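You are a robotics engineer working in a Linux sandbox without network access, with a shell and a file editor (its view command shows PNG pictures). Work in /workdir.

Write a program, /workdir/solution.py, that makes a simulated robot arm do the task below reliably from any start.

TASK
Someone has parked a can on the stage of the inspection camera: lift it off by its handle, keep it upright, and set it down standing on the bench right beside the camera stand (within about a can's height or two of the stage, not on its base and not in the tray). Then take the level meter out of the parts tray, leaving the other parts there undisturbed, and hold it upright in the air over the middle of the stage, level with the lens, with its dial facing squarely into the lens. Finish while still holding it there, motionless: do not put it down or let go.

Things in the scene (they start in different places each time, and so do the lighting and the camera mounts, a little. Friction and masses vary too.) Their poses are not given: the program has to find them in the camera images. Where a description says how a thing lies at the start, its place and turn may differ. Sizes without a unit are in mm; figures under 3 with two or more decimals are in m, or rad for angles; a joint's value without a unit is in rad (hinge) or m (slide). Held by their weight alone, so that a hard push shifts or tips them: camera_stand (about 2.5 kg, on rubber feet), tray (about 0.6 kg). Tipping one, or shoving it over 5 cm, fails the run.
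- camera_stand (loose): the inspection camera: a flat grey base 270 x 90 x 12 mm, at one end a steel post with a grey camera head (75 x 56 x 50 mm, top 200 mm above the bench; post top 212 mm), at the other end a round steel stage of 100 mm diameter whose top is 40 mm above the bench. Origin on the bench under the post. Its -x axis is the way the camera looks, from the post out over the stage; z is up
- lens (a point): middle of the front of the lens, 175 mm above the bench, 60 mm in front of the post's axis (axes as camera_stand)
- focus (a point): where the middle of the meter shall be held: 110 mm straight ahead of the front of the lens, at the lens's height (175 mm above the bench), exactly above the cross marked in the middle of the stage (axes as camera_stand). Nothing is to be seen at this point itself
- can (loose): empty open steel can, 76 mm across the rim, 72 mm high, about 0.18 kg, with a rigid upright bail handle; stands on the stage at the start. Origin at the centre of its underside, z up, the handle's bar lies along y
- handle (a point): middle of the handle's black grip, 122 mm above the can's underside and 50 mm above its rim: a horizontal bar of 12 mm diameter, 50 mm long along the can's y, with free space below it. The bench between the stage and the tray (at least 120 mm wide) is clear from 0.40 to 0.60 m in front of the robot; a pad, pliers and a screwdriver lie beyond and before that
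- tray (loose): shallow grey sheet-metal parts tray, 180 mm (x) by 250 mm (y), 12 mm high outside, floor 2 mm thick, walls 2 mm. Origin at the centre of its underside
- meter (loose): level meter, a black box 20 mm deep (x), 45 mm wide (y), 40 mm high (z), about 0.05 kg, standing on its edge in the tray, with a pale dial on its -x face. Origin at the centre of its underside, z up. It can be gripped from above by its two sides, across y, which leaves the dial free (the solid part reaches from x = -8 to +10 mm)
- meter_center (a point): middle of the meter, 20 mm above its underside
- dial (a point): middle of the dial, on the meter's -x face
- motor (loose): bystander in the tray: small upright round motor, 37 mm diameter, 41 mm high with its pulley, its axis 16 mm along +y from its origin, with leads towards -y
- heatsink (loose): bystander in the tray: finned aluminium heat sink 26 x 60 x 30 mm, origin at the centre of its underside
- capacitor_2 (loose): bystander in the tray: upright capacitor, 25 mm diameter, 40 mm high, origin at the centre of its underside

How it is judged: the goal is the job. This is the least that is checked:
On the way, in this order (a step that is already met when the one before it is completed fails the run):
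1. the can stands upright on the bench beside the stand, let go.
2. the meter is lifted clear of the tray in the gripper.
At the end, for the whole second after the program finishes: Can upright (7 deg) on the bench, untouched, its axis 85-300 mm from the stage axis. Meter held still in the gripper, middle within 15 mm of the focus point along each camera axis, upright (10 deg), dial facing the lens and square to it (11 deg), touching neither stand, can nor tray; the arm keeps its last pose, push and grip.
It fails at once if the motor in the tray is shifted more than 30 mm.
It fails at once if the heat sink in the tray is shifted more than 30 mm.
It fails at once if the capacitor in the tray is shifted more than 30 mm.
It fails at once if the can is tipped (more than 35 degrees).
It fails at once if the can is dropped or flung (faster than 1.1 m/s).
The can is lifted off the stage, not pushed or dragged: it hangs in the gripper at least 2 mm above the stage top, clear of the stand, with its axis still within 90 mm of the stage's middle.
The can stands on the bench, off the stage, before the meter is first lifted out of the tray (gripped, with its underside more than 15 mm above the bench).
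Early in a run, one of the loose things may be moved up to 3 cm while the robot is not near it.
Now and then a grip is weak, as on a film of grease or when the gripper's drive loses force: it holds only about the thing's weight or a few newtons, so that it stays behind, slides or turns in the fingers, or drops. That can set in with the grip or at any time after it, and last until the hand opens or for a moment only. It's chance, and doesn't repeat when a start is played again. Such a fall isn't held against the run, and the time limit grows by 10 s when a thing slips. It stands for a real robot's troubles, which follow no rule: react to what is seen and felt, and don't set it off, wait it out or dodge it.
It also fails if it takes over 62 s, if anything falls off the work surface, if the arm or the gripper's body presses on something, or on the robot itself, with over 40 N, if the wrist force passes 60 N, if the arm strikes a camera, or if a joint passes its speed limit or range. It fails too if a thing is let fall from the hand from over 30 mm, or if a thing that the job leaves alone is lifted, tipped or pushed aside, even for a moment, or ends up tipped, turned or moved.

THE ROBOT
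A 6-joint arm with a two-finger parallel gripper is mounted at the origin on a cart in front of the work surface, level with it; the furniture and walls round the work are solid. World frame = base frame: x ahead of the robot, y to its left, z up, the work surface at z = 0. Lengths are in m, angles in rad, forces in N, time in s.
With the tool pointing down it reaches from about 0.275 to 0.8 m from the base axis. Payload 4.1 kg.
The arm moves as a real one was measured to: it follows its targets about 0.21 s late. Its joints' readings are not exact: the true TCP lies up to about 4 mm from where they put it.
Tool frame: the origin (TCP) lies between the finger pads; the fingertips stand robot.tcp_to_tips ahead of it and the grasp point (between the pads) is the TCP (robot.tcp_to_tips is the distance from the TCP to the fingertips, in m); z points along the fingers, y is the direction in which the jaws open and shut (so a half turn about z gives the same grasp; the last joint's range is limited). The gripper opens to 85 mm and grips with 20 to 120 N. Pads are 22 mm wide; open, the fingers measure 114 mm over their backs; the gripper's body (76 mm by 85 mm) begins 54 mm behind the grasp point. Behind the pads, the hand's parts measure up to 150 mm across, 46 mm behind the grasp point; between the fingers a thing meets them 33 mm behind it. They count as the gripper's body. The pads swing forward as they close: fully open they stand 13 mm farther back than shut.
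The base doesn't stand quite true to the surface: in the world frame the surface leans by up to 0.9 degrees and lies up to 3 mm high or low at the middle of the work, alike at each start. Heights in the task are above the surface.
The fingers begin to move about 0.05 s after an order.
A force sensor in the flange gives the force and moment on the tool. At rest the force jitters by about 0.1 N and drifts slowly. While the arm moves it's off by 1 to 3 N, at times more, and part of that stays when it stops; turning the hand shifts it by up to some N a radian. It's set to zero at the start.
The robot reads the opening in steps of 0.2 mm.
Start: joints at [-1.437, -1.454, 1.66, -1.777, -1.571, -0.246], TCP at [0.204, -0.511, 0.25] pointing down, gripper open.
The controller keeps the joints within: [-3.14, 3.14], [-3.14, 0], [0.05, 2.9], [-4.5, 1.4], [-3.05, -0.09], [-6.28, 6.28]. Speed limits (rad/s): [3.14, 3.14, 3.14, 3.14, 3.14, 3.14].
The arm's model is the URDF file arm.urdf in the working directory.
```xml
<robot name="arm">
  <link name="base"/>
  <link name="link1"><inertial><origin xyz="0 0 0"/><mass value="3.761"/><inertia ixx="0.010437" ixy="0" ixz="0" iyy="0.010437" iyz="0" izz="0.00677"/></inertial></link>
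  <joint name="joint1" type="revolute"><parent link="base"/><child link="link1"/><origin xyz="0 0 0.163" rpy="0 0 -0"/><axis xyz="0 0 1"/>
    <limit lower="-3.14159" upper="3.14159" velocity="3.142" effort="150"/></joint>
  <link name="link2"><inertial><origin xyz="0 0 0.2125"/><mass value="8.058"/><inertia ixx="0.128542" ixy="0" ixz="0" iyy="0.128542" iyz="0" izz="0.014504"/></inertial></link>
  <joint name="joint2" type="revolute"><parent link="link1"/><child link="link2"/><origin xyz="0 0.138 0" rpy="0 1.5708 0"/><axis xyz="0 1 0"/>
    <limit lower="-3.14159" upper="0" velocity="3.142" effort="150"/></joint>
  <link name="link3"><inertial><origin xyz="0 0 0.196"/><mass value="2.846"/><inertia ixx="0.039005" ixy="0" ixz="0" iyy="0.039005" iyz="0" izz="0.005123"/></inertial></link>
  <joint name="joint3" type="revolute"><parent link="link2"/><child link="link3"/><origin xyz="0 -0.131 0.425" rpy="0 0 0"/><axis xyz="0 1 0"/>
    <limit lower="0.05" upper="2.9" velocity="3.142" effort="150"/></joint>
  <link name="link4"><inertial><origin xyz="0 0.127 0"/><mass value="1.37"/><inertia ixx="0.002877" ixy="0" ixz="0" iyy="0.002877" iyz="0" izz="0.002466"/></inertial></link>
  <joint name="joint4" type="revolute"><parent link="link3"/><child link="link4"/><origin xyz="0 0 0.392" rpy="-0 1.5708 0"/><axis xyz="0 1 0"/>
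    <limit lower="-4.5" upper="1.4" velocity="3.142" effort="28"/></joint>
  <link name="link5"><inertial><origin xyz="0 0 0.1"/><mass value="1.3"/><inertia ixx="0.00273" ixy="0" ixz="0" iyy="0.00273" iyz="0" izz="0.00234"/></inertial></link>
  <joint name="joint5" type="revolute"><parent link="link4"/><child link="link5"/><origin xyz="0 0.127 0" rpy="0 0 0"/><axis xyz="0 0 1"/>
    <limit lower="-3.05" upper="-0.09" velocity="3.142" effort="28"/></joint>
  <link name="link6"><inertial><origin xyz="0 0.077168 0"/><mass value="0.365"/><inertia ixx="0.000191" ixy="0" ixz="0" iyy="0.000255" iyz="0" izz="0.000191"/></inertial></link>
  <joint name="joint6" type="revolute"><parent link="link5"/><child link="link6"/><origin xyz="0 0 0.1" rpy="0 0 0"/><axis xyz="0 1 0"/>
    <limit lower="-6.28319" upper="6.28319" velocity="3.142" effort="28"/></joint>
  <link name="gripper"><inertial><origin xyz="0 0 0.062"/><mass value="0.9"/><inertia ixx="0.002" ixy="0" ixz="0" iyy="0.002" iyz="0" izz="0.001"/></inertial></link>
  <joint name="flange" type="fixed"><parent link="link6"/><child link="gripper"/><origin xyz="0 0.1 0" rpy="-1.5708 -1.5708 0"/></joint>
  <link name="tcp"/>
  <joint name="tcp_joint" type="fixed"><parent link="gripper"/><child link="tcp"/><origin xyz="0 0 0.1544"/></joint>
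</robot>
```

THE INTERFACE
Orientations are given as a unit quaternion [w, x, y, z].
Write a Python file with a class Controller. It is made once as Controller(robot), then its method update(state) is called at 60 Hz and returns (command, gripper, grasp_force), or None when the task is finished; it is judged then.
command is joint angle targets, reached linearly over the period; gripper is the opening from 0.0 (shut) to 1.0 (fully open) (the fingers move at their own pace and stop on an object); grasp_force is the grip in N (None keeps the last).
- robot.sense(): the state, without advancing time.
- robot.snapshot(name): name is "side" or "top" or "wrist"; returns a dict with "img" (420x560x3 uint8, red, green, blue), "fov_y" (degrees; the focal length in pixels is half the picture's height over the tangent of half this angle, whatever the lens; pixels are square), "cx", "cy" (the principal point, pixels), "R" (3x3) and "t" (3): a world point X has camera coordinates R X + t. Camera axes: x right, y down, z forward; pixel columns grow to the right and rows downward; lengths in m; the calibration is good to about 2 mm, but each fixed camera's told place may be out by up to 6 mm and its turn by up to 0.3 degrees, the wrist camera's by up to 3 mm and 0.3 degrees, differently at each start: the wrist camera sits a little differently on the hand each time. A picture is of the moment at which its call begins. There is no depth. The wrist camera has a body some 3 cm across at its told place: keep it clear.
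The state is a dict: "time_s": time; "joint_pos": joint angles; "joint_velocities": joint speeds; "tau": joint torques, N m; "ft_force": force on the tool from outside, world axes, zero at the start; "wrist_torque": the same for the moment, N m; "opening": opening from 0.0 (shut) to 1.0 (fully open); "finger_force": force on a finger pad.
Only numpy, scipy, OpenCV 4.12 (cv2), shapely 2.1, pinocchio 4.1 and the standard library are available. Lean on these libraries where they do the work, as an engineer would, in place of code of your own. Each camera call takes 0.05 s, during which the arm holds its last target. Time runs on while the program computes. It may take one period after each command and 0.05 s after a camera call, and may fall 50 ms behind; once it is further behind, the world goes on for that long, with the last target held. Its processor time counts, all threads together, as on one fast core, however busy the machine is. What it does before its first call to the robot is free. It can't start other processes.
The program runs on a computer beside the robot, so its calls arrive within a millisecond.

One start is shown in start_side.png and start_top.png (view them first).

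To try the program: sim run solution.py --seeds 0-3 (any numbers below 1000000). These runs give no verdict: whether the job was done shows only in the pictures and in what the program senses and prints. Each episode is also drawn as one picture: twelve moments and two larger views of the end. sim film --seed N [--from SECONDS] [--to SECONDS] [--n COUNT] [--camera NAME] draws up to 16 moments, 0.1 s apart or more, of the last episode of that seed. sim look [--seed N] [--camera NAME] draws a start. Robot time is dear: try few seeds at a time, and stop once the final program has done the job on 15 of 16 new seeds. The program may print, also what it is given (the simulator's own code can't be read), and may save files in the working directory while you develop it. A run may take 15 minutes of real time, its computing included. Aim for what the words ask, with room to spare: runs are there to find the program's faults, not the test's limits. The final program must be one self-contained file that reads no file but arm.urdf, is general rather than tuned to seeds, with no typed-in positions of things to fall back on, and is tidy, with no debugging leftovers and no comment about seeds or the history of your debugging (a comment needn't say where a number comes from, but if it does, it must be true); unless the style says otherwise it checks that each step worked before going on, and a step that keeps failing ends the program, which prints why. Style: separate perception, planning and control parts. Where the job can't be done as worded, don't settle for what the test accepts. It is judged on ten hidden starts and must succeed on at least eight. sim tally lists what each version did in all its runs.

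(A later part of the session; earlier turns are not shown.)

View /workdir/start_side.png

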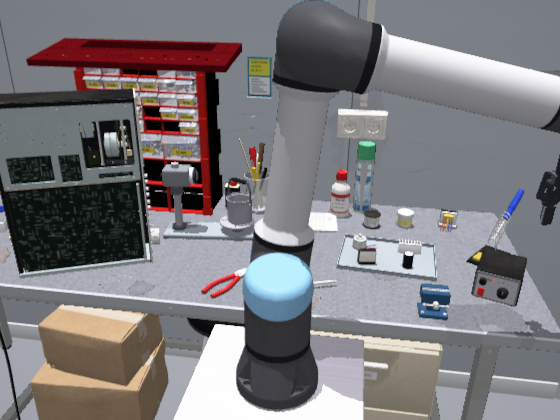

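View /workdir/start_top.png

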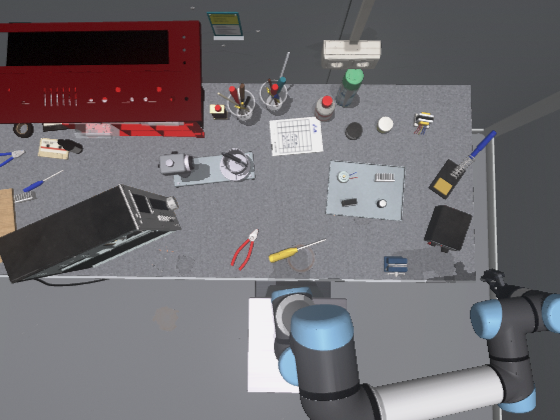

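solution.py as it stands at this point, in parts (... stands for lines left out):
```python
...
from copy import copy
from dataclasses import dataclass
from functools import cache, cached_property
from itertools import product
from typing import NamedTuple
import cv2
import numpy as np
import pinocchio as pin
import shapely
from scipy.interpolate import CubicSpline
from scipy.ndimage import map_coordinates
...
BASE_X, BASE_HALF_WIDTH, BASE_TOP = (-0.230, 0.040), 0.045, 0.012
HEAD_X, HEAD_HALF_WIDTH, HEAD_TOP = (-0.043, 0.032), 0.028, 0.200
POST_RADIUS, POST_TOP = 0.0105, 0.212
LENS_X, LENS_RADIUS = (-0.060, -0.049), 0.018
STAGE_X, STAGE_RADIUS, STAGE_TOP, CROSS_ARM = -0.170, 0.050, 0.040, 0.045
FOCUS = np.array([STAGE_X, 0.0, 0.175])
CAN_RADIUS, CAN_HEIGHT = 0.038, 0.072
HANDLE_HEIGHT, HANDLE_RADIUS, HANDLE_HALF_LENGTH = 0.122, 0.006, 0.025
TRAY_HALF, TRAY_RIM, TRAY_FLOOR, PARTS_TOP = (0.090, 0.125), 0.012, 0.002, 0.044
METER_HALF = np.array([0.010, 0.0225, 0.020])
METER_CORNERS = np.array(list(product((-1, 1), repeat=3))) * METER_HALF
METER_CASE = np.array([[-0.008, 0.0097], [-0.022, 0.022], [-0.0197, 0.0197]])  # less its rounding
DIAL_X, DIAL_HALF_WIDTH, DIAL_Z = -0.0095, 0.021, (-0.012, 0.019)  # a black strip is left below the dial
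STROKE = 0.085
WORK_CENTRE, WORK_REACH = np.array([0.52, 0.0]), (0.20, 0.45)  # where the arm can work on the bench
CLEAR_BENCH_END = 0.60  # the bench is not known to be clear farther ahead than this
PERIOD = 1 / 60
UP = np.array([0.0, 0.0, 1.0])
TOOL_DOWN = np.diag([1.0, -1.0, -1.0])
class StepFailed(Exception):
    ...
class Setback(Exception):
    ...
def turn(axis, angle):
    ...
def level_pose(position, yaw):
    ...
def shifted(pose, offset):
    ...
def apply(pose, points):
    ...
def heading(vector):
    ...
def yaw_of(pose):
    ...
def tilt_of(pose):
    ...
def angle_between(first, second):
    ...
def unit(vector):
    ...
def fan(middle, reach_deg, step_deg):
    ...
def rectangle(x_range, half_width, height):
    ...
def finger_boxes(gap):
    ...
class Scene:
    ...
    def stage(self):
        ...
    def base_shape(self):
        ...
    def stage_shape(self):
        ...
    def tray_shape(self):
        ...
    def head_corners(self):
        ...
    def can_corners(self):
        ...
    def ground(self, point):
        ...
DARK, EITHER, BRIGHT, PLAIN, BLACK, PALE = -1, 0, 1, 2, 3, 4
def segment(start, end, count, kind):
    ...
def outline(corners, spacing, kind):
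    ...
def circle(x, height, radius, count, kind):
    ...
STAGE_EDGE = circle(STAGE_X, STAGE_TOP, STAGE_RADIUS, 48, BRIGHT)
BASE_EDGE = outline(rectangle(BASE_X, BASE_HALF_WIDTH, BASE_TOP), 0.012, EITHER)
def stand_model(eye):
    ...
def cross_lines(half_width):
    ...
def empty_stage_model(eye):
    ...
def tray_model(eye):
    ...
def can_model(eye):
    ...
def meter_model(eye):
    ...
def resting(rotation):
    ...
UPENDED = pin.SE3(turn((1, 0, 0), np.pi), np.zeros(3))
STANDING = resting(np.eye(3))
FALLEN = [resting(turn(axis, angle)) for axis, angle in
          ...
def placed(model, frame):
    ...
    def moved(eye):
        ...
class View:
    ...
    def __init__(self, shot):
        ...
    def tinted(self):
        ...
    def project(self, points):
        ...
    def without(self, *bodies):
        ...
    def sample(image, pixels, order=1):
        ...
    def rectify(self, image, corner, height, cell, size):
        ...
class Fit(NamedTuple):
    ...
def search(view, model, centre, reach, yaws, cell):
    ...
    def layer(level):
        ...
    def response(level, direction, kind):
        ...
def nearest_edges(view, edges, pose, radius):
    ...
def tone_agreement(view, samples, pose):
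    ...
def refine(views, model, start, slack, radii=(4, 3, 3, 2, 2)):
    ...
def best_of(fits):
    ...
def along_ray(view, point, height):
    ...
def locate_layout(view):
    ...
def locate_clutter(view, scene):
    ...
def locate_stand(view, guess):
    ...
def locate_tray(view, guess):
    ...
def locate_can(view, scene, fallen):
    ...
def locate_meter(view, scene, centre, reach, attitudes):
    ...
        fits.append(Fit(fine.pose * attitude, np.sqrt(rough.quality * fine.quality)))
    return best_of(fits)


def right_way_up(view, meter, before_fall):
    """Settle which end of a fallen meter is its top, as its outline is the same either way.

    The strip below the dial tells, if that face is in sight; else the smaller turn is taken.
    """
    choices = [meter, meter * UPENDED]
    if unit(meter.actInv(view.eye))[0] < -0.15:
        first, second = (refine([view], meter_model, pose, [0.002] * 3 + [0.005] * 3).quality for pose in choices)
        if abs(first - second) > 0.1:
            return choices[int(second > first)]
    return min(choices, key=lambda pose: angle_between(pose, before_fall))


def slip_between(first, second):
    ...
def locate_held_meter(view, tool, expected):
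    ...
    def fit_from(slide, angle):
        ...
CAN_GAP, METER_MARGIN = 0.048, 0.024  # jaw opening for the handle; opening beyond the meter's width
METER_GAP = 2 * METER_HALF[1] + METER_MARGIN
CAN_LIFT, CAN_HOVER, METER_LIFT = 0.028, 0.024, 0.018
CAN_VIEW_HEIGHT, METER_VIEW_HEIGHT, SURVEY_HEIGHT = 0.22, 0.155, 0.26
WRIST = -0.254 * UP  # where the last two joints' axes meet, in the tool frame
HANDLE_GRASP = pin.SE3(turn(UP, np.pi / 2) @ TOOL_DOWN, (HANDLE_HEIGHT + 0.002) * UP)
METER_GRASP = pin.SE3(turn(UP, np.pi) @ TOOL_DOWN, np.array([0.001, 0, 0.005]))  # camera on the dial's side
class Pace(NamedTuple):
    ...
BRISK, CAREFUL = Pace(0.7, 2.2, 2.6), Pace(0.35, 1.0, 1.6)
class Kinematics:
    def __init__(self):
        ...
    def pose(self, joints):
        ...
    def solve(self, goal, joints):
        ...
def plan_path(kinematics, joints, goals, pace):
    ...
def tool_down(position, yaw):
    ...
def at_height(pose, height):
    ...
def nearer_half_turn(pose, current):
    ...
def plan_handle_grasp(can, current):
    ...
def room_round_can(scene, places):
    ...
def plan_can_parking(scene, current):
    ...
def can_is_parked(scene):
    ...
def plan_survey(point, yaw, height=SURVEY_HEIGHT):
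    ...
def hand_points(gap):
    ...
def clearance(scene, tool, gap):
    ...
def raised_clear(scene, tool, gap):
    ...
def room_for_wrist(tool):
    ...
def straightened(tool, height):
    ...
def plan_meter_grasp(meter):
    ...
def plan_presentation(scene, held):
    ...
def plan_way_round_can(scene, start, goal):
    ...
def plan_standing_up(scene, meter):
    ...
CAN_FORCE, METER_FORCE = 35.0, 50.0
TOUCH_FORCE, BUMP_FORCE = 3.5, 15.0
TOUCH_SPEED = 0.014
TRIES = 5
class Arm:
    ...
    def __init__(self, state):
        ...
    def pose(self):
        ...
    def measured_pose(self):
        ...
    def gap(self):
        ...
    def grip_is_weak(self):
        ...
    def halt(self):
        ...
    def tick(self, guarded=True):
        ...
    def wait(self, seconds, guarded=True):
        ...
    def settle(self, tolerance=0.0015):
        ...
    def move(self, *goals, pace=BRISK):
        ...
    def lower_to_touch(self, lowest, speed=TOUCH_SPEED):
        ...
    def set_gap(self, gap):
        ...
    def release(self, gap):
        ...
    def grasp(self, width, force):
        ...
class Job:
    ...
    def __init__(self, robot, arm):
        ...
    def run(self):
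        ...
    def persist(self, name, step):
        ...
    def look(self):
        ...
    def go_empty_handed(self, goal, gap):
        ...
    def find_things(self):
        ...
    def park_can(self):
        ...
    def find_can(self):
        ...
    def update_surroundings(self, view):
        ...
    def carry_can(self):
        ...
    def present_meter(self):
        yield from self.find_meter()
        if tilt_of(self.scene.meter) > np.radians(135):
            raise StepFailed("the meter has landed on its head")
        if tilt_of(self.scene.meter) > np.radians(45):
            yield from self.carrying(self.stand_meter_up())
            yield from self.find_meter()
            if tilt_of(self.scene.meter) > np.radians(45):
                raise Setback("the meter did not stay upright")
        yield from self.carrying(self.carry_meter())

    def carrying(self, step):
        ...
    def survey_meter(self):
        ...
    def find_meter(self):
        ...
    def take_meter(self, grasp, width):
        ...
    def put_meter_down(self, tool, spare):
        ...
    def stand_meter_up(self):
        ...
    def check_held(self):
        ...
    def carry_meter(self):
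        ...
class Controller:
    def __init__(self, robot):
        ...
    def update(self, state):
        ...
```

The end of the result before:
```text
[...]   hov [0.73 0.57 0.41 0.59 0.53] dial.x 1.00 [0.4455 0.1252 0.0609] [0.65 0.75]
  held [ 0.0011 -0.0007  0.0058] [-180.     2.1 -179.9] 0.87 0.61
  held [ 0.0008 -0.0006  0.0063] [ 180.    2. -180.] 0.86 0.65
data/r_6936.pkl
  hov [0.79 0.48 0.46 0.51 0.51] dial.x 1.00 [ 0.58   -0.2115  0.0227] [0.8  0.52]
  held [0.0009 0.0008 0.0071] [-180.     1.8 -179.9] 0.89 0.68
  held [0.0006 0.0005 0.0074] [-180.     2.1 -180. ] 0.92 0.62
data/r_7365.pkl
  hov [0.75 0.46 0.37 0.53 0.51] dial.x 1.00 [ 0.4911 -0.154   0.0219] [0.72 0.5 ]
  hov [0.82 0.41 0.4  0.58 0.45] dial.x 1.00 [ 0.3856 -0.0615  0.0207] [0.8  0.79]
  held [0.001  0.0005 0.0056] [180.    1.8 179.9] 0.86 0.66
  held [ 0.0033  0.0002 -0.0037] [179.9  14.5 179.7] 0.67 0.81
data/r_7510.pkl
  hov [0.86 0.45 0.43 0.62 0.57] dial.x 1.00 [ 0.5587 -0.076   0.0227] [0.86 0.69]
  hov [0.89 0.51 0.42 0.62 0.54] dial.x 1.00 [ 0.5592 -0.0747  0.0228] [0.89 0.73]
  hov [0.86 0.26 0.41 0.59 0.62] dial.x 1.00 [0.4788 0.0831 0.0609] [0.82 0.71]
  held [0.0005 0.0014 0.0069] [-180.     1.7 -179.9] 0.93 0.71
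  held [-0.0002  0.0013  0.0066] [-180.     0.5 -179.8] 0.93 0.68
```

```bash
cd /workdir; python3 - <<'E'
s=open('solution.py').read()
def rep(a,b):
    global s
    assert s.count(a)==1,(s.count(a),a); s=s.replace(a,b)
rep('''    The strip below the dial tells, if that face is in sight; else the smaller turn is taken.
    """
''','''    The strip below the dial tells, if that face is in sight; else the smaller turn is taken.
    A meter on end counts as upright until it is seen from close by in the fingers.
    """
    if tilt_of(meter) < np.pi / 4:
        return meter
''')
rep('''        if tilt_of(self.scene.meter) > np.radians(135):
            raise StepFailed("the meter has landed on its head")
''','')
open('solution.py','w').write(s)
E
sed -n '/^# Planning/,$p' solution.py; awk 'length>120' solution.py; python3 -m pyflakes solution.py 2>&1 | head
```

```text
# Planning
# ======================================================================================

CAN_GAP, METER_MARGIN = 0.048, 0.024  # jaw opening for the handle; opening beyond the meter's width
METER_GAP = 2 * METER_HALF[1] + METER_MARGIN
CAN_LIFT, CAN_HOVER, METER_LIFT = 0.028, 0.024, 0.018
CAN_VIEW_HEIGHT, METER_VIEW_HEIGHT, SURVEY_HEIGHT = 0.22, 0.155, 0.26
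WRIST = -0.254 * UP  # where the last two joints' axes meet, in the tool frame
HANDLE_GRASP = pin.SE3(turn(UP, np.pi / 2) @ TOOL_DOWN, (HANDLE_HEIGHT + 0.002) * UP)
METER_GRASP = pin.SE3(turn(UP, np.pi) @ TOOL_DOWN, np.array([0.001, 0, 0.005]))  # camera on the dial's side


class Pace(NamedTuple):
    speed: float
    acceleration: float
    turn_rate: float


BRISK, CAREFUL = Pace(0.7, 2.2, 2.6), Pace(0.35, 1.0, 1.6)


class Kinematics:
    def __init__(self):
        self.model = pin.buildModelFromUrdf("arm.urdf")
        self.data = self.model.createData()
        self.tcp = self.model.getFrameId("tcp")

    def pose(self, joints):
        pin.framesForwardKinematics(self.model, self.data, np.asarray(joints, float))
        return self.data.oMf[self.tcp].copy()

    def solve(self, goal, joints):
        """The joint angles near the given ones that put the tool at the goal, or None."""
        for _ in range(40):
            pose = self.pose(joints)
            error = np.r_[goal.translation - pose.translation, pin.log3(goal.rotation @ pose.rotation.T)]
            if np.abs(error).max() < 1e-5:
                inside = (joints > self.model.lowerPositionLimit + 0.05) & \
                         (joints < self.model.upperPositionLimit - 0.05)
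                return joints if inside.all() else None
            jacobian = pin.computeFrameJacobian(self.model, self.data, joints, self.tcp, pin.LOCAL_WORLD_ALIGNED)
            step = np.linalg.lstsq(jacobian, error, rcond=1e-4)[0]
            joints = joints + step / max(1, np.abs(step).max() / 0.4)
        return None


def plan_path(kinematics, joints, goals, pace):
    """Joint targets, one per period, along straight minimum-jerk legs with rounded corners."""
    start = previous = kinematics.pose(joints)
    legs, end, last_duration, last_joint = [], 0.0, 0.0, joints[5]
    for goal in goals:
        shift, spin = goal.translation - previous.translation, pin.log3(goal.rotation @ previous.rotation.T)
        last_joint += heading(goal.translation) - heading(previous.translation)
        if abs(spin[2]) > 1 and abs(last_joint - spin[2]) > 5.5:
            spin *= 1 - 2 * np.pi / np.linalg.norm(spin)  # the other way round spares the last joint's range
        last_joint -= spin[2]
        distance, angle = np.linalg.norm(shift), np.linalg.norm(spin)
        duration = max(0.25, 1.875 * distance / pace.speed, np.sqrt(5.8 * distance / pace.acceleration),
                       1.875 * angle / pace.turn_rate, np.sqrt(1.5 * angle / pace.turn_rate))
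        begin = end - 0.4 * min(duration, last_duration)
        legs.append((begin, duration, shift, spin))
        end, last_duration, previous = begin + duration, duration, goal

    times = np.linspace(0, end, max(8, int(end * 20)))
    knots = [joints]
    for time in times[1:]:
        pose = start
        for begin, duration, shift, spin in legs:
            u = np.clip((time - begin) / duration, 0, 1)
            share = u ** 3 * (10 - 15 * u + 6 * u * u)
            pose = pin.SE3(pin.exp3(share * spin) @ pose.rotation, pose.translation + share * shift)
        knots.append(kinematics.solve(pose, knots[-1]))
        if knots[-1] is None:
            raise StepFailed(f"the arm cannot reach {pose.translation.round(3)}")
    spline = CubicSpline(times, knots, bc_type="clamped")
    stretch = max(1, np.abs(spline(times, 1)).max() / (0.8 * kinematics.model.velocityLimit.min()))
    return spline(np.linspace(0, end, int(end * stretch / PERIOD) + 2)[1:])


def tool_down(position, yaw):
    return pin.SE3(turn(UP, yaw) @ TOOL_DOWN, np.array(position, float))


def at_height(pose, height):
    return shifted(pose, (height - pose.translation[2]) * UP)


def nearer_half_turn(pose, current):
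    """Of the two tool poses that give the same grasp, the one nearer the current pose."""
    return min(pose, pose * level_pose((0, 0, 0), np.pi), key=lambda choice: angle_between(choice, current))


def plan_handle_grasp(can, current):
    """Jaws across the handle's bar; the tool follows the can's axis only if that clearly leans."""
    grasp = can * HANDLE_GRASP
    if tilt_of(can) < np.radians(5):
        grasp = tool_down(grasp.translation, yaw_of(grasp))
    return nearer_half_turn(grasp, current)


def room_round_can(scene, places):
    """Gaps from a can at these places to the stand and to the tray."""
    points = shapely.points(places)
    stand = scene.base_shape().union(scene.stage_shape())
    return shapely.distance(points, stand) - CAN_RADIUS, shapely.distance(points, scene.tray_shape()) - CAN_RADIUS


def plan_can_parking(scene, current):
    """The tool pose that stands the can on free bench next to the stage, if possible towards the tray."""
    stage = scene.stage[:2]
    distances, swings = (grid.ravel() for grid in np.meshgrid(np.arange(0.10, 0.17, 0.004), fan(0, 102, 3)))
    angles = heading(scene.tray.translation[:2] - stage) + swings
    places = stage + distances[:, None] * np.c_[np.cos(angles), np.sin(angles)]
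    to_stand, to_tray = room_round_can(scene, places)
    to_clutter = np.nan_to_num(shapely.distance(shapely.points(places), scene.clutter), nan=1) - CAN_RADIUS
    # The tray's side gets more room, as the hand will work there later.
    comfort = np.min([to_stand / 0.025, to_tray / 0.040, to_clutter / 0.030], axis=0).clip(max=1)
    travel = np.linalg.norm(places - current.translation[:2], axis=1)
    too_far_back = np.maximum(0, places[:, 0] + CAN_RADIUS - CLEAR_BENCH_END)
    best = np.argmax(comfort - distances - 2.5 * travel - 0.1 * np.abs(swings) - 4 * too_far_back)
    if comfort[best] <= 0:
        raise StepFailed("there is no room for the can beside the stage")
    height = scene.stand.translation[2] + HANDLE_GRASP.translation[2]
    return nearer_half_turn(tool_down(np.r_[places[best], height], angles[best] + np.pi / 2), current)


def can_is_parked(scene):
    place = scene.can.translation[:2]
    return (tilt_of(scene.can) < np.radians(5) and min(room_round_can(scene, place)) > 0.002
            and np.linalg.norm(place - scene.stage[:2]) < 0.19)


def plan_survey(point, yaw, height=SURVEY_HEIGHT):
    """A tool pose from which the wrist camera sees round the point, clear of the fingers."""
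    return tool_down(np.r_[point[:2], height] - turn(UP, yaw) @ [0.03, 0, 0], yaw)


@cache
def hand_points(gap):
    """Points on the fingers, the gripper's body, the wrist camera and the wrist, in the tool frame."""
    boxes = finger_boxes(gap) + [np.array(box) for box in (
        [(-0.038, -0.043, -0.160), (0.038, 0.043, -0.054)],
        [(0.052, -0.002, -0.143), (0.092, 0.039, -0.103)],
        [(-0.045, -0.045, -0.310), (0.045, 0.045, -0.160)])]
    points = []
    for box in boxes:
        ranges = zip(box.min(axis=0), box.max(axis=0))
        points += product(*(np.linspace(low, high, int((high - low) / 0.016) + 2) for low, high in ranges))
    return np.array(points)


def clearance(scene, tool, gap):
    """The hand's least distance from the stand, the can and the tray's other parts, up to 2 cm."""
    points = apply(tool, hand_points(round(gap, 3)))
    other_parts = scene.tray_shape().buffer(-0.025) - shapely.Point(tool.translation[:2]).buffer(0.08)
    prisms = [(shapely.MultiPoint(corners[:, :2]).convex_hull, corners[:, 2].max())
              for corners in (scene.head_corners(), *scene.can_corners())]
    prisms += [(scene.stage_shape(), STAGE_TOP), (scene.base_shape(), BASE_TOP), (other_parts, PARTS_TOP)]
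    least = 0.02
    for shape, top in prisms:
        low = points[points[:, 2] < top + least]
        aside, above = shapely.distance(shapely.points(low[:, :2]), shape), low[:, 2] - top
        least = np.where(aside > 0, np.maximum(aside, above), above).min(initial=least)
    return least


def raised_clear(scene, tool, gap):
    while clearance(scene, tool, gap) < 0.012:
        tool = shifted(tool, 0.015 * UP)
    return tool


def room_for_wrist(tool):
    """How far the wrist behind a leaning tool stays from folding into the arm's own base."""
    return np.linalg.norm(tool.act(WRIST)[:2]) - 0.28


def straightened(tool, height):
    """The tool pointing straight down at this height, with its jaws still along the same line."""
    return tool_down(np.r_[tool.translation[:2], height], heading(tool.rotation[:, 1]) + np.pi / 2)


def plan_meter_grasp(meter):
    return level_pose(meter.translation, yaw_of(meter)) * METER_GRASP


def plan_presentation(scene, held):
    """The tool pose that puts the held meter at the focus, upright, with its dial to the lens."""
    return level_pose(scene.stand.act(FOCUS), yaw_of(scene.stand) + np.pi) * held.inverse()


def plan_way_round_can(scene, start, goal):
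    """Waypoints at the goal's height that keep the carried meter from passing over the open can."""
    start = at_height(start, goal.translation[2])
    line = shapely.LineString([start.translation[:2], goal.translation[:2]])
    can = shapely.Point(scene.can.translation[:2])
    berth = 0.095
    if line.length < berth or line.distance(can) > berth:
        return [start, goal]
    across = np.cross(UP, unit(goal.translation - start.translation))
    across *= 1 if across @ (start.translation - scene.can.translation) > 0 else -1
    beside = np.r_[scene.can.translation[:2], goal.translation[2]] + berth * across
    return [start, pin.SE3(pin.SE3.Interpolate(start, goal, 0.5).rotation, beside), goal]


def plan_standing_up(scene, meter):
    """The tool pose to take a fallen meter aslant, its pose on the stage, and its width in the jaws.

    The tool's lean before and after makes up the quarter turn. Over the stage the tool leans towards the
    tray, more or less, where nothing tall stands but the can.
    """
    top = unit(meter.rotation[:, 2] * [1, 1, 0])
    jaw = np.cross(UP, top)
    width = 2 * np.abs(jaw @ meter.rotation) @ METER_HALF
    half_height = np.abs(meter.rotation[2]) @ METER_HALF
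    gap = width + METER_MARGIN
    to_tray = heading(scene.tray.translation - scene.stage)
    options = []
    for lean, side in product(np.radians((30, 37, 45)), (1, -1)):
        back = np.cos(lean) * UP + np.sin(lean) * top
        height = 0.004 + 0.017 * np.cos(lean) + 0.011 * np.sin(lean)  # keeps the pads' corners off the ground
        pick = pin.SE3(np.c_[np.cross(back, side * jaw), side * jaw, -back],
                       meter.translation + back * max(0.007, (height - half_height) / np.cos(lean)))
        pick_room = min(clearance(scene, pick, gap), room_for_wrist(pick))
        upright = meter.actInv(pick)
        for swing, inward in product(fan(0, 60, 20), (0, 0.02)):
            direction = to_tray + swing
            spot = scene.stage + METER_HALF[2] * UP - turn(UP, direction) @ [inward, 0, 0]
            standing = level_pose(spot, direction - heading(-upright.rotation[:, 2]))
            place = standing * upright
            place_room = min(clearance(scene, place, METER_GAP), room_for_wrist(place) - 0.04,
                             CLEAR_BENCH_END + 0.06 - place.act(WRIST)[0])
            room = min(pick_room, place_room)
            merit = 3 * room + pick_room + place_room - 0.003 * abs(swing) - 0.1 * inward
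            options.append((merit, room, pick, standing))
    _, room, pick, standing = max(options, key=lambda option: option[0])
    if room < -0.003:
        raise StepFailed("the fallen meter lies where the hand cannot get at it")
    return pick, standing, width


# ======================================================================================
# Control
# ======================================================================================

CAN_FORCE, METER_FORCE = 35.0, 50.0
TOUCH_FORCE, BUMP_FORCE = 3.5, 15.0
TOUCH_SPEED = 0.014
TRIES = 5


class Arm:
    """Motion and gripper primitives. They are generators that yield once per control period."""

    def __init__(self, state):
        self.kinematics = Kinematics()
        self.state = state
        self.target = np.array(state["joint_pos"], float)
        self.opening, self.force = 1.0, CAN_FORCE
        self.held_gap = None  # the jaws' gap on the thing in the hand, if there is one
        self.usual_force = np.array(state["ft_force"], float)

    @property
    def pose(self):
        return self.kinematics.pose(self.target)

    @property
    def measured_pose(self):
        return self.kinematics.pose(self.state["joint_pos"])

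    @property
    def gap(self):
        return self.state["opening"] * STROKE

    @property
    def grip_is_weak(self):
        return self.state["finger_force"] < 0.5 * self.force

    def halt(self):
        self.target = np.array(self.state["joint_pos"], float)

    def tick(self, guarded=True):
        """Let one period pass, watching for a lost load and for a bump."""
        yield
        jolt = self.state["ft_force"] - self.usual_force
        self.usual_force += 0.04 * jolt
        if self.held_gap is not None and self.gap < self.held_gap - 0.003:
            self.held_gap = None
            raise Setback("the load slipped out of the fingers")
        if guarded and np.linalg.norm(jolt) > BUMP_FORCE:
            self.halt()
            self.usual_force += jolt
            if self.held_gap is not None:
                raise StepFailed("the load bumped into something")
            raise Setback("the hand bumped into something")

    def wait(self, seconds, guarded=True):
        for _ in range(round(seconds / PERIOD)):
            yield from self.tick(guarded)

    def settle(self, tolerance=0.0015):
        for _ in range(round(1.0 / PERIOD)):
            if np.abs(self.target - self.state["joint_pos"]).max() < tolerance:
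                return
            yield from self.tick()
        raise StepFailed("the arm does not follow its target")

    def move(self, *goals, pace=BRISK):
        for self.target in plan_path(self.kinematics, self.target, goals, pace):
            yield from self.tick()
        yield from self.settle()

    def lower_to_touch(self, lowest, speed=TOUCH_SPEED):
        """Creep down to the lowest height, stopping early at a touch; return whether there was one."""
        pose, forces = self.pose, [self.state["ft_force"][2]]
        touched = False
        for height in np.arange(pose.translation[2], lowest, -speed * PERIOD):
            joints = self.kinematics.solve(at_height(pose, height), self.target)
            if joints is None:
                raise StepFailed("the arm cannot reach down to the surface")
            self.target = joints
            yield from self.tick(guarded=False)
            forces.append(self.state["ft_force"][2])
            touched = forces[-1] - np.median(forces[-40:]) > TOUCH_FORCE
< truncated lines 325-342 >
...pen")

    def grasp(self, width, force):
        """Close until the jaws rest, and check that they hold something of this width firmly."""
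        self.opening, self.force = 0.0, force
        gaps = []
        while len(gaps) < 14 or (gaps[-7] - gaps[-1] > 0.0003 and len(gaps) < 90):
            yield from self.tick(guarded=False)
            gaps.append(self.gap)
        if abs(self.gap - width) > 0.005:
            raise Setback(f"the jaws closed to {self.gap * 1000:.0f} mm in place of {width * 1000:.0f} mm")
        if self.grip_is_weak:
            raise Setback("the grip is weak")
        self.held_gap = self.gap


class Job:
    """The task's steps, each checked and tried again after a setback."""

    def __init__(self, robot, arm):
        self.robot, self.arm = robot, arm
        self.scene = None
        self.can_fell = False
        self.meter_upset = False
        self.meter_lost = False
        self.held = None  # the meter's pose in the tool frame while it is gripped

    def run(self):
        yield from self.persist("finding the things", self.find_things)
        yield from self.persist("parking the can", self.park_can)
        yield from self.persist("presenting the meter", self.present_meter)

    def persist(self, name, step):
        for _ in range(TRIES):
            try:
                return (yield from step())
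            except Setback as setback:
                print(f"{self.arm.state['time_s']:.1f} s, {name}: {setback}")
        raise StepFailed(f"{name} went wrong {TRIES} times")

    def look(self):
        """The wrist camera's view without the fingers, and the tool pose it was taken at."""
        state = self.robot.sense()
        view = View(self.robot.snapshot("wrist"))
        self.arm.state = self.robot.sense()
        tool = self.arm.kinematics.pose(state["joint_pos"])
        return view.without(*(apply(tool, box) for box in finger_boxes(state["opening"] * STROKE))), tool

    def go_empty_handed(self, goal, gap):
        """Let go, rise straight up if need be, and travel to the goal."""
        if self.arm.opening == 0:
            yield from self.arm.release(gap)
        here = self.arm.pose
        height = min(goal.translation[2], CAN_VIEW_HEIGHT)
        rise = [at_height(here, height)] if here.translation[2] < height - 0.01 else []
        self.arm.set_gap(gap)
        yield from self.arm.move(*rise, goal)

    def find_things(self):
        yield from self.arm.tick()
        self.scene = locate_layout(View(self.robot.snapshot("top")))

    # ---- the can

    def park_can(self):
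        yield from self.find_can()
        if not can_is_parked(self.scene):
            yield from self.carry_can()
            yield from self.find_can()
            if not can_is_parked(self.scene):
                raise Setback("the can does not stand upright on the free bench")

    def find_can(self):
        scene = self.scene
        above = plan_handle_grasp(scene.can, self.arm.pose)
        height = scene.ground(scene.can.translation)[2] + CAN_VIEW_HEIGHT + 0.03 * self.can_fell
        yield from self.go_empty_handed(straightened(above, height), CAN_GAP)
        view, _ = self.look()
        fit = locate_can(view, scene, self.can_fell)
        if fit.quality < 0.35:
            self.can_fell = True
            raise Setback("no upright can is to be seen")
        scene.can, self.can_fell = fit.pose, False
        self.update_surroundings(view)

    def update_surroundings(self, view):
        """Measure the stand and the tray afresh, as far as they show round the can."""
        scene = self.scene
        view = view.without(np.vstack(scene.can_corners()))
        stand, tray = locate_stand(view, scene.stand), locate_tray(view, scene.tray)
        if stand.quality > 0.45:
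            scene.stand = stand.pose
        if tray.quality > 0.3:
            scene.tray = tray.pose

    def carry_can(self):
        arm, scene = self.arm, self.scene
        grasp = plan_handle_grasp(scene.can, arm.pose)
        parking = plan_can_parking(scene, grasp)
        yield from arm.move(shifted(grasp, 0.045 * UP), grasp)
        yield from arm.grasp(2 * HANDLE_RADIUS, CAN_FORCE)
        try:
            # The lift is longer than the pads, so a can that stays behind shows by the jaws closing.
            height = max(grasp.translation[2], HANDLE_HEIGHT + STAGE_TOP - 0.005) + CAN_LIFT
            yield from arm.move(straightened(grasp, height), pace=CAREFUL)
            if arm.grip_is_weak:
                yield from arm.lower_to_touch(grasp.translation[2])
                raise Setback("the grip went weak")
            yield from arm.move(at_height(parking, height), shifted(parking, CAN_HOVER * UP), pace=CAREFUL)

            view, tool = self.look()
            scene.can = tool * HANDLE_GRASP.inverse()
            self.update_surroundings(view)
            if min(room_round_can(scene, tool.translation[:2])) < 0.015:
                parking = plan_can_parking(scene, arm.pose)
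                far = np.linalg.norm((parking.translation - tool.translation)[:2]) > 0.03
                over = [at_height(pose, height) for pose in (arm.pose, parking)] if far else []
                yield from arm.move(*over, shifted(parking, CAN_HOVER * UP), pace=CAREFUL)
            yield from arm.lower_to_touch(scene.stand.translation[2] + HANDLE_HEIGHT - 0.012)
        except Setback:
            self.can_fell = True
            raise
        finally:
            tool = arm.measured_pose
            scene.can = level_pose(scene.ground(tool.translation), yaw_of(tool) + np.pi / 2)

    # ---- the meter

    def present_meter(self):
        yield from self.find_meter()
        if tilt_of(self.scene.meter) > np.radians(45):
            yield from self.carrying(self.stand_meter_up())
            yield from self.find_meter()
            if tilt_of(self.scene.meter) > np.radians(45):
                raise Setback("the meter did not stay upright")
        yield from self.carrying(self.carry_meter())

    def carrying(self, step):
        """Run a step that handles the meter; if it is dropped, note where."""
        try:
            yield from step
        except Setback:
            if self.held is not None:
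                self.scene.meter = self.arm.measured_pose * self.held
                self.meter_upset = self.meter_lost = True
            raise
        finally:
            self.held = None

    def survey_meter(self):
        """Look for the meter from high up: in the tray at first, later round the place where it fell."""
        scene = self.scene
        if scene.meter is None:
            yield from self.go_empty_handed(plan_survey(scene.tray.translation, yaw_of(scene.tray) + np.pi), METER_GAP)
            view, _ = self.look()
            tray = locate_tray(view, scene.tray)
            if tray.quality > 0.3:
                scene.tray = tray.pose
            fit = locate_meter(view, scene, scene.tray.translation, TRAY_HALF, [STANDING])
        else:
            # The fingers hide one side, so a repeated look is taken with the hand turned round.
            yaw = yaw_of(self.arm.pose) + (np.pi if self.arm.pose.translation[2] > SURVEY_HEIGHT else 0)
            survey = plan_survey(scene.meter.translation, yaw, SURVEY_HEIGHT + 0.06)
            yield from self.go_empty_handed(survey, METER_GAP)
            view, _ = self.look()
            fit = locate_meter(view, scene, scene.meter.translation, 0.24, [STANDING, *FALLEN])
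        if fit.quality < 0.58:
            scene.meter = scene.tray if scene.meter is None else scene.meter
            self.meter_upset = self.meter_lost = True
            raise Setback("the meter is not to be seen")
        scene.meter = fit.pose if scene.meter is None else right_way_up(view, fit.pose, scene.meter)
        self.meter_lost = False

    def find_meter(self):
        """Measure the meter from close above, from the dial's side if that faces sideways."""
        scene = self.scene
        if scene.meter is None or self.meter_lost:
            yield from self.survey_meter()
        for turned in (False, True):
            dial = -scene.meter.rotation[:, 0]
            sideways = abs(dial[2]) < 0.5
            height = scene.ground(scene.meter.translation)[2] / 2 + METER_VIEW_HEIGHT
            above = tool_down(np.r_[scene.meter.translation[:2], height],
                              heading(dial) if sideways else yaw_of(self.arm.pose))
            if not turned:
                above = nearer_half_turn(above, self.arm.pose)
            yield from self.go_empty_handed(raised_clear(scene, above, METER_GAP), METER_GAP)
            view, tool = self.look()
            attitudes = [STANDING, *FALLEN] if self.meter_upset else [STANDING]
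            fit = locate_meter(view, scene, scene.meter.translation, 0.04, attitudes)
            if fit.quality < 0.52:
                self.meter_upset = self.meter_lost = True
                raise Setback("the meter is not where it was expected")
            scene.meter = right_way_up(view, fit.pose, scene.meter) if self.meter_upset else fit.pose
            dial = -scene.meter.rotation[:, 0]
            if abs(dial[2]) > 0.5 or dial @ tool.rotation[:, 0] > 0.7:
                return
        raise Setback("the meter's dial is not to be seen")

    def take_meter(self, grasp, width):
        if clearance(self.scene, grasp, width + METER_MARGIN) < -0.005:
            raise StepFailed("the meter stands where the hand cannot get at it")
        self.arm.set_gap(width + METER_MARGIN)
        above = raised_clear(self.scene, at_height(grasp, self.arm.pose.translation[2]), METER_GAP)
        if angle_between(above, self.arm.pose) > 0.3:
            yield from self.arm.move(straightened(above, above.translation[2]), above)
        if self.meter_upset:
            # Other things may lie right beside a fallen meter, so the fingers feel their way down.
            yield from self.arm.move(above, shifted(grasp, 0.035 * UP), pace=CAREFUL)
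            if (yield from self.arm.lower_to_touch(grasp.translation[2], 2 * TOUCH_SPEED)):
                yield from self.arm.move(shifted(self.arm.pose, 0.006 * UP), pace=CAREFUL)
        else:
            yield from self.arm.move(above, grasp, pace=CAREFUL)
        yield from self.arm.grasp(width, METER_FORCE)
        self.held = self.arm.pose.actInv(self.scene.meter)

    def put_meter_down(self, tool, spare):
        """Land the held meter, which would just touch down with the tool at the given pose."""
        yield from self.arm.move(at_height(tool, max(self.arm.pose.translation[2], tool.translation[2] + spare)),
                                 shifted(tool, spare * UP), pace=CAREFUL)
        yield from self.arm.lower_to_touch(tool.translation[2] - 0.005)
        self.scene.meter, self.held = self.arm.pose * self.held, None
        self.meter_upset = True
        yield from self.arm.release(self.arm.gap + METER_MARGIN)

    def stand_meter_up(self):
        pick, standing, width = plan_standing_up(self.scene, self.scene.meter)
        yield from self.take_meter(pick, width)
        place = standing * self.held.inverse()
        height = raised_clear(self.scene, at_height(pick, 0.17), width).translation[2]
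        yield from self.arm.move(at_height(pick, height), straightened(pick, height), straightened(place, height),
                                 at_height(place, height), pace=CAREFUL)
        yield from self.put_meter_down(place, 0.010)

    def check_held(self):
        """Measure the meter in the hand; return the view, the tool pose and how far it has slipped."""
        view, tool = self.look()
        fit = locate_held_meter(view, tool, self.held)
        if fit.quality < 0.25:
            return view, tool, np.inf
        slip, self.held = slip_between(fit.pose, self.held), fit.pose
        return view, tool, slip

    def carry_meter(self):
        arm, scene = self.arm, self.scene
        grasp = plan_meter_grasp(scene.meter)
        yield from self.take_meter(grasp, 2 * METER_HALF[1])
        grasp = arm.pose
        view, tool = self.look()
        fit = locate_held_meter(view, tool, self.held)
        if self.meter_upset and locate_held_meter(view, tool, self.held * UPENDED).quality > fit.quality + 0.1:
            raise StepFailed("the fallen meter stands on its head")
        if fit.quality < 0.4 or angle_between(fit.pose, self.held) > np.radians(7):
            self.held, self.meter_upset = None, True
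            raise Setback("the meter does not sit squarely in the fingers")
        # The meter still stands level here, so the small lean seen now is the fit's own bias.
        bias = pin.SE3(fit.pose.rotation.T @ self.held.rotation, np.zeros(3))
        firm = self.held = fit.pose
        yield from arm.move(shifted(grasp, METER_LIFT * UP), pace=CAREFUL)
        if self.check_held()[2] > 0.002 or arm.grip_is_weak:
            yield from self.put_meter_down(shifted(grasp, 0.004 * UP), METER_LIFT - 0.004)
            raise Setback("the grip did not hold firm in the lift")

        yield from arm.move(*plan_way_round_can(scene, arm.pose, plan_presentation(scene, self.held * bias)), pace=CAREFUL)
        steady_looks = 0
        for _ in range(6):
            view, tool, slip = self.check_held()
            stand = locate_stand(view.without(apply(tool * self.held, METER_CORNERS)), scene.stand)
            if stand.quality > 0.45:
                scene.stand = stand.pose
            if max(slip, slip_between(self.held, firm)) > 0.003 or arm.grip_is_weak:
                standing = level_pose(scene.stage + METER_HALF[2] * UP, yaw_of(scene.stand) + np.pi)
                yield from self.put_meter_down(standing * (self.held * bias).inverse(), 0.012)
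                raise Setback("the grip did not hold firm on the way")
            goal = plan_presentation(scene, self.held * bias)
            steady_looks = steady_looks + 1 if slip < 0.001 else 0
            if slip_between(tool * self.held, goal * self.held) > 0.0025:
                yield from arm.move(goal, pace=CAREFUL)
            elif steady_looks >= 2 and stand.quality > 0.45:
                return
            yield from arm.wait(0.15)
        raise StepFailed("the meter could not be confirmed steady at the focus")


class Controller:
    def __init__(self, robot):
        self.arm = Arm(robot.sense())
        self.steps = Job(robot, self.arm).run()

    def update(self, state):
        self.arm.state = state
        try:
            next(self.steps)
        except StopIteration:
            print(f"Done after {state['time_s']:.1f} s: the meter is held at the focus.")
            return None
        except StepFailed as failure:
            print(f"Giving up after {state['time_s']:.1f} s: {failure}.")
            return None
        return self.arm.target, self.arm.opening, self.arm.force
        yield from arm.move(*plan_way_round_can(scene, arm.pose, plan_presentation(scene, self.held * bias)), pace=CAREFUL)
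```

```bash
cd /workdir; python3 - <<'E'
s=open('solution.py').read()
def rep(a,b):
    global s
    assert s.count(a)==1,(s.count(a),a); s=s.replace(a,b)
def between(a,b,new):
    global s
    i=s.index(a); j=s.index(b,i); s=s[:i]+new+s[j:]
between("    across = np.cross(UP, unit(goal","def plan_standing_up",'''    across = berth * unit(np.cross(UP, goal.translation - start.translation))
    sides = [np.r_[scene.can.translation[:2], goal.translation[2]] + way * across for way in (1, -1)]
    beside = min(sides, key=lambda side: (not WORK_CENTRE[0] - WORK_REACH[0] < side[0] < CLEAR_BENCH_END + 0.02,
                                          line.distance(shapely.Point(side[:2]))))
    return [start, pin.SE3(pin.SE3.Interpolate(start, goal, 0.5).rotation, beside), goal]


def plan_rest_on_stage(scene, held):
    """The tool pose that stands the held meter on the stage, turned if the hand would meet the lens."""
    poses = [level_pose(scene.stage + METER_HALF[2] * UP, yaw_of(scene.stand) + np.radians(angle)) * held.inverse()
             for angle in (180, 135, 225, 90, 270)]
    return max(poses, key=lambda pose: min(clearance(scene, pose, METER_GAP), 0.008))


''')
rep("0.048, 0.024  # jaw","0.048, 0.020  # jaw")
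between("        yield from arm.move(*plan_way_round_can","class Controller",'''        goal = plan_presentation(scene, self.held * bias)
        yield from arm.move(*plan_way_round_can(scene, arm.pose, goal), pace=CAREFUL)
        yield from self.hold_at_focus(firm, bias)

    def hold_at_focus(self, firm, bias):
        """Trim the pose by sight of the stage, until the meter is seen at the focus and steady in the hand."""
        arm, scene = self.arm, self.scene
        steady_looks = 0
        for _ in range(6):
            view, tool, slip = self.check_held()
            stand = locate_stand(view.without(apply(tool * self.held, METER_CORNERS)), scene.stand)
            if stand.quality > 0.45:
                scene.stand = stand.pose
            if max(slip, slip_between(self.held, firm)) > 0.003 or arm.grip_is_weak:
                yield from self.put_meter_down(plan_rest_on_stage(scene, self.held * bias), 0.012)
                raise Setback("the grip did not hold firm on the way")
            goal = plan_presentation(scene, self.held * bias)
            steady_looks = steady_looks + 1 if slip < 0.001 else 0
            if slip_between(tool * self.held, goal * self.held) > 0.0025:
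                yield from arm.move(goal, pace=CAREFUL)
            elif steady_looks >= 2 and stand.quality > 0.45:
                return
            yield from arm.wait(0.15)
        raise StepFailed("the meter could not be confirmed steady at the focus")


''')
rep('''            yield from self.go_empty_handed(plan_survey(scene.tray.translation, yaw_of(scene.tray) + np.pi), METER_GAP)
''','''            survey = plan_survey(scene.tray.translation, yaw_of(scene.tray) + np.pi)
            yield from self.go_empty_handed(survey, METER_GAP)
''')
rep('''        self.can_fell = False
        self.meter_upset = False
        self.meter_lost = False
''','''        self.can_fell = False  # it may lean, or rest at another level than expected
        self.meter_upset = False  # it has been let go of, so it may lie in any attitude
        self.meter_lost = False  # it may be anywhere round its last known place
''')
rep('''            if not can_is_parked(self.scene):
                raise Setback("the can does not stand upright on the free bench")
''','''            if not can_is_parked(self.scene):
                raise Setback("the can does not stand upright on the free bench")
        distance = np.linalg.norm((self.scene.can.translation - self.scene.stage)[:2])
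        print(f"The can stands on the bench, {distance * 1000:.0f} mm from the stage's axis.")
''')
open('solution.py','w').write(s)
E
awk 'length>120' solution.py; sim run solution.py --seeds 100-107
```

```text
seed 100: ran (28.45 s, 1.68 s of it while the program computed)
  peaks (forces smoothed over 0.04 s; joint_speed as a share of its limit): {'wrist_N': 7.35, 'joint_speed': 0.76}
  printed:
    The can stands on the bench, 121 mm from the stage's axis.
    18.1 s, presenting the meter: the grip did not hold firm in the lift
    Done after 27.1 s: the meter is held at the focus.
seed 101: ran (23.37 s, 1.25 s of it while the program computed)
  peaks (forces smoothed over 0.04 s; joint_speed as a share of its limit): {'wrist_N': 3.4, 'joint_speed': 0.62}
  printed:
    The can stands on the bench, 122 mm from the stage's axis.
    Done after 22.0 s: the meter is held at the focus.
seed 102: ran (21.62 s, 1.19 s of it while the program computed)
  peaks (forces smoothed over 0.04 s; joint_speed as a share of its limit): {'wrist_N': 12.75, 'joint_speed': 0.74}
  printed:
    The can stands on the bench, 114 mm from the stage's axis.
    Done after 20.3 s: the meter is held at the focus.
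seed 103: ran (22.07 s, 1.21 s of it while the program computed)
  peaks (forces smoothed over 0.04 s; joint_speed as a share of its limit): {'wrist_N': 8.17, 'joint_speed': 0.76}
  printed:
    The can stands on the bench, 113 mm from the stage's axis.
    Done after 20.7 s: the meter is held at the focus.
seed 104: ran (21.82 s, 1.15 s of it while the program computed)
  peaks (forces smoothed over 0.04 s; joint_speed as a share of its limit): {'wrist_N': 6.45, 'joint_speed': 0.76}
  printed:
    The can stands on the bench, 116 mm from the stage's axis.
    Done after 20.4 s: the meter is held at the focus.
seed 105: ran (22.92 s, 1.15 s of it while the program computed)
  peaks (forces smoothed over 0.04 s; joint_speed as a share of its limit): {'wrist_N': 8.28, 'joint_speed': 0.77}
  printed:
    The can stands on the bench, 123 mm from the stage's axis.
    Done after 21.5 s: the meter is held at the focus.
seed 106: ran (23.37 s, 1.23 s of it while the program computed)
  peaks (forces smoothed over 0.04 s; joint_speed as a share of its limit): {'wrist_N': 9.35, 'joint_speed': 0.78}
  printed:
    The can stands on the bench, 121 mm from the stage's axis.
    Done after 22.0 s: the meter is held at the focus.
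seed 107: ran (20.94 s, 1.12 s of it while the program computed)
  peaks (forces smoothed over 0.04 s; joint_speed as a share of its limit): {'wrist_N': 8.39, 'joint_speed': 0.73}
  printed:
    The can stands on the bench, 123 mm from the stage's axis.
    Done after 19.6 s: the meter is held at the focus.
seed 100 drawn, picture: /workdir/pics/film_36_100.png
seed 101 drawn, picture: /workdir/pics/film_36_101.png
seed 102 drawn, picture: /workdir/pics/film_36_102.png
seed 103 drawn, picture: /workdir/pics/film_36_103.png
seed 104 drawn, picture: /workdir/pics/film_36_104.png
seed 105 drawn, picture: /workdir/pics/film_36_105.png
seed 106 drawn, picture: /workdir/pics/film_36_106.png
seed 107 drawn, picture: /workdir/pics/film_36_107.png
8 run
```

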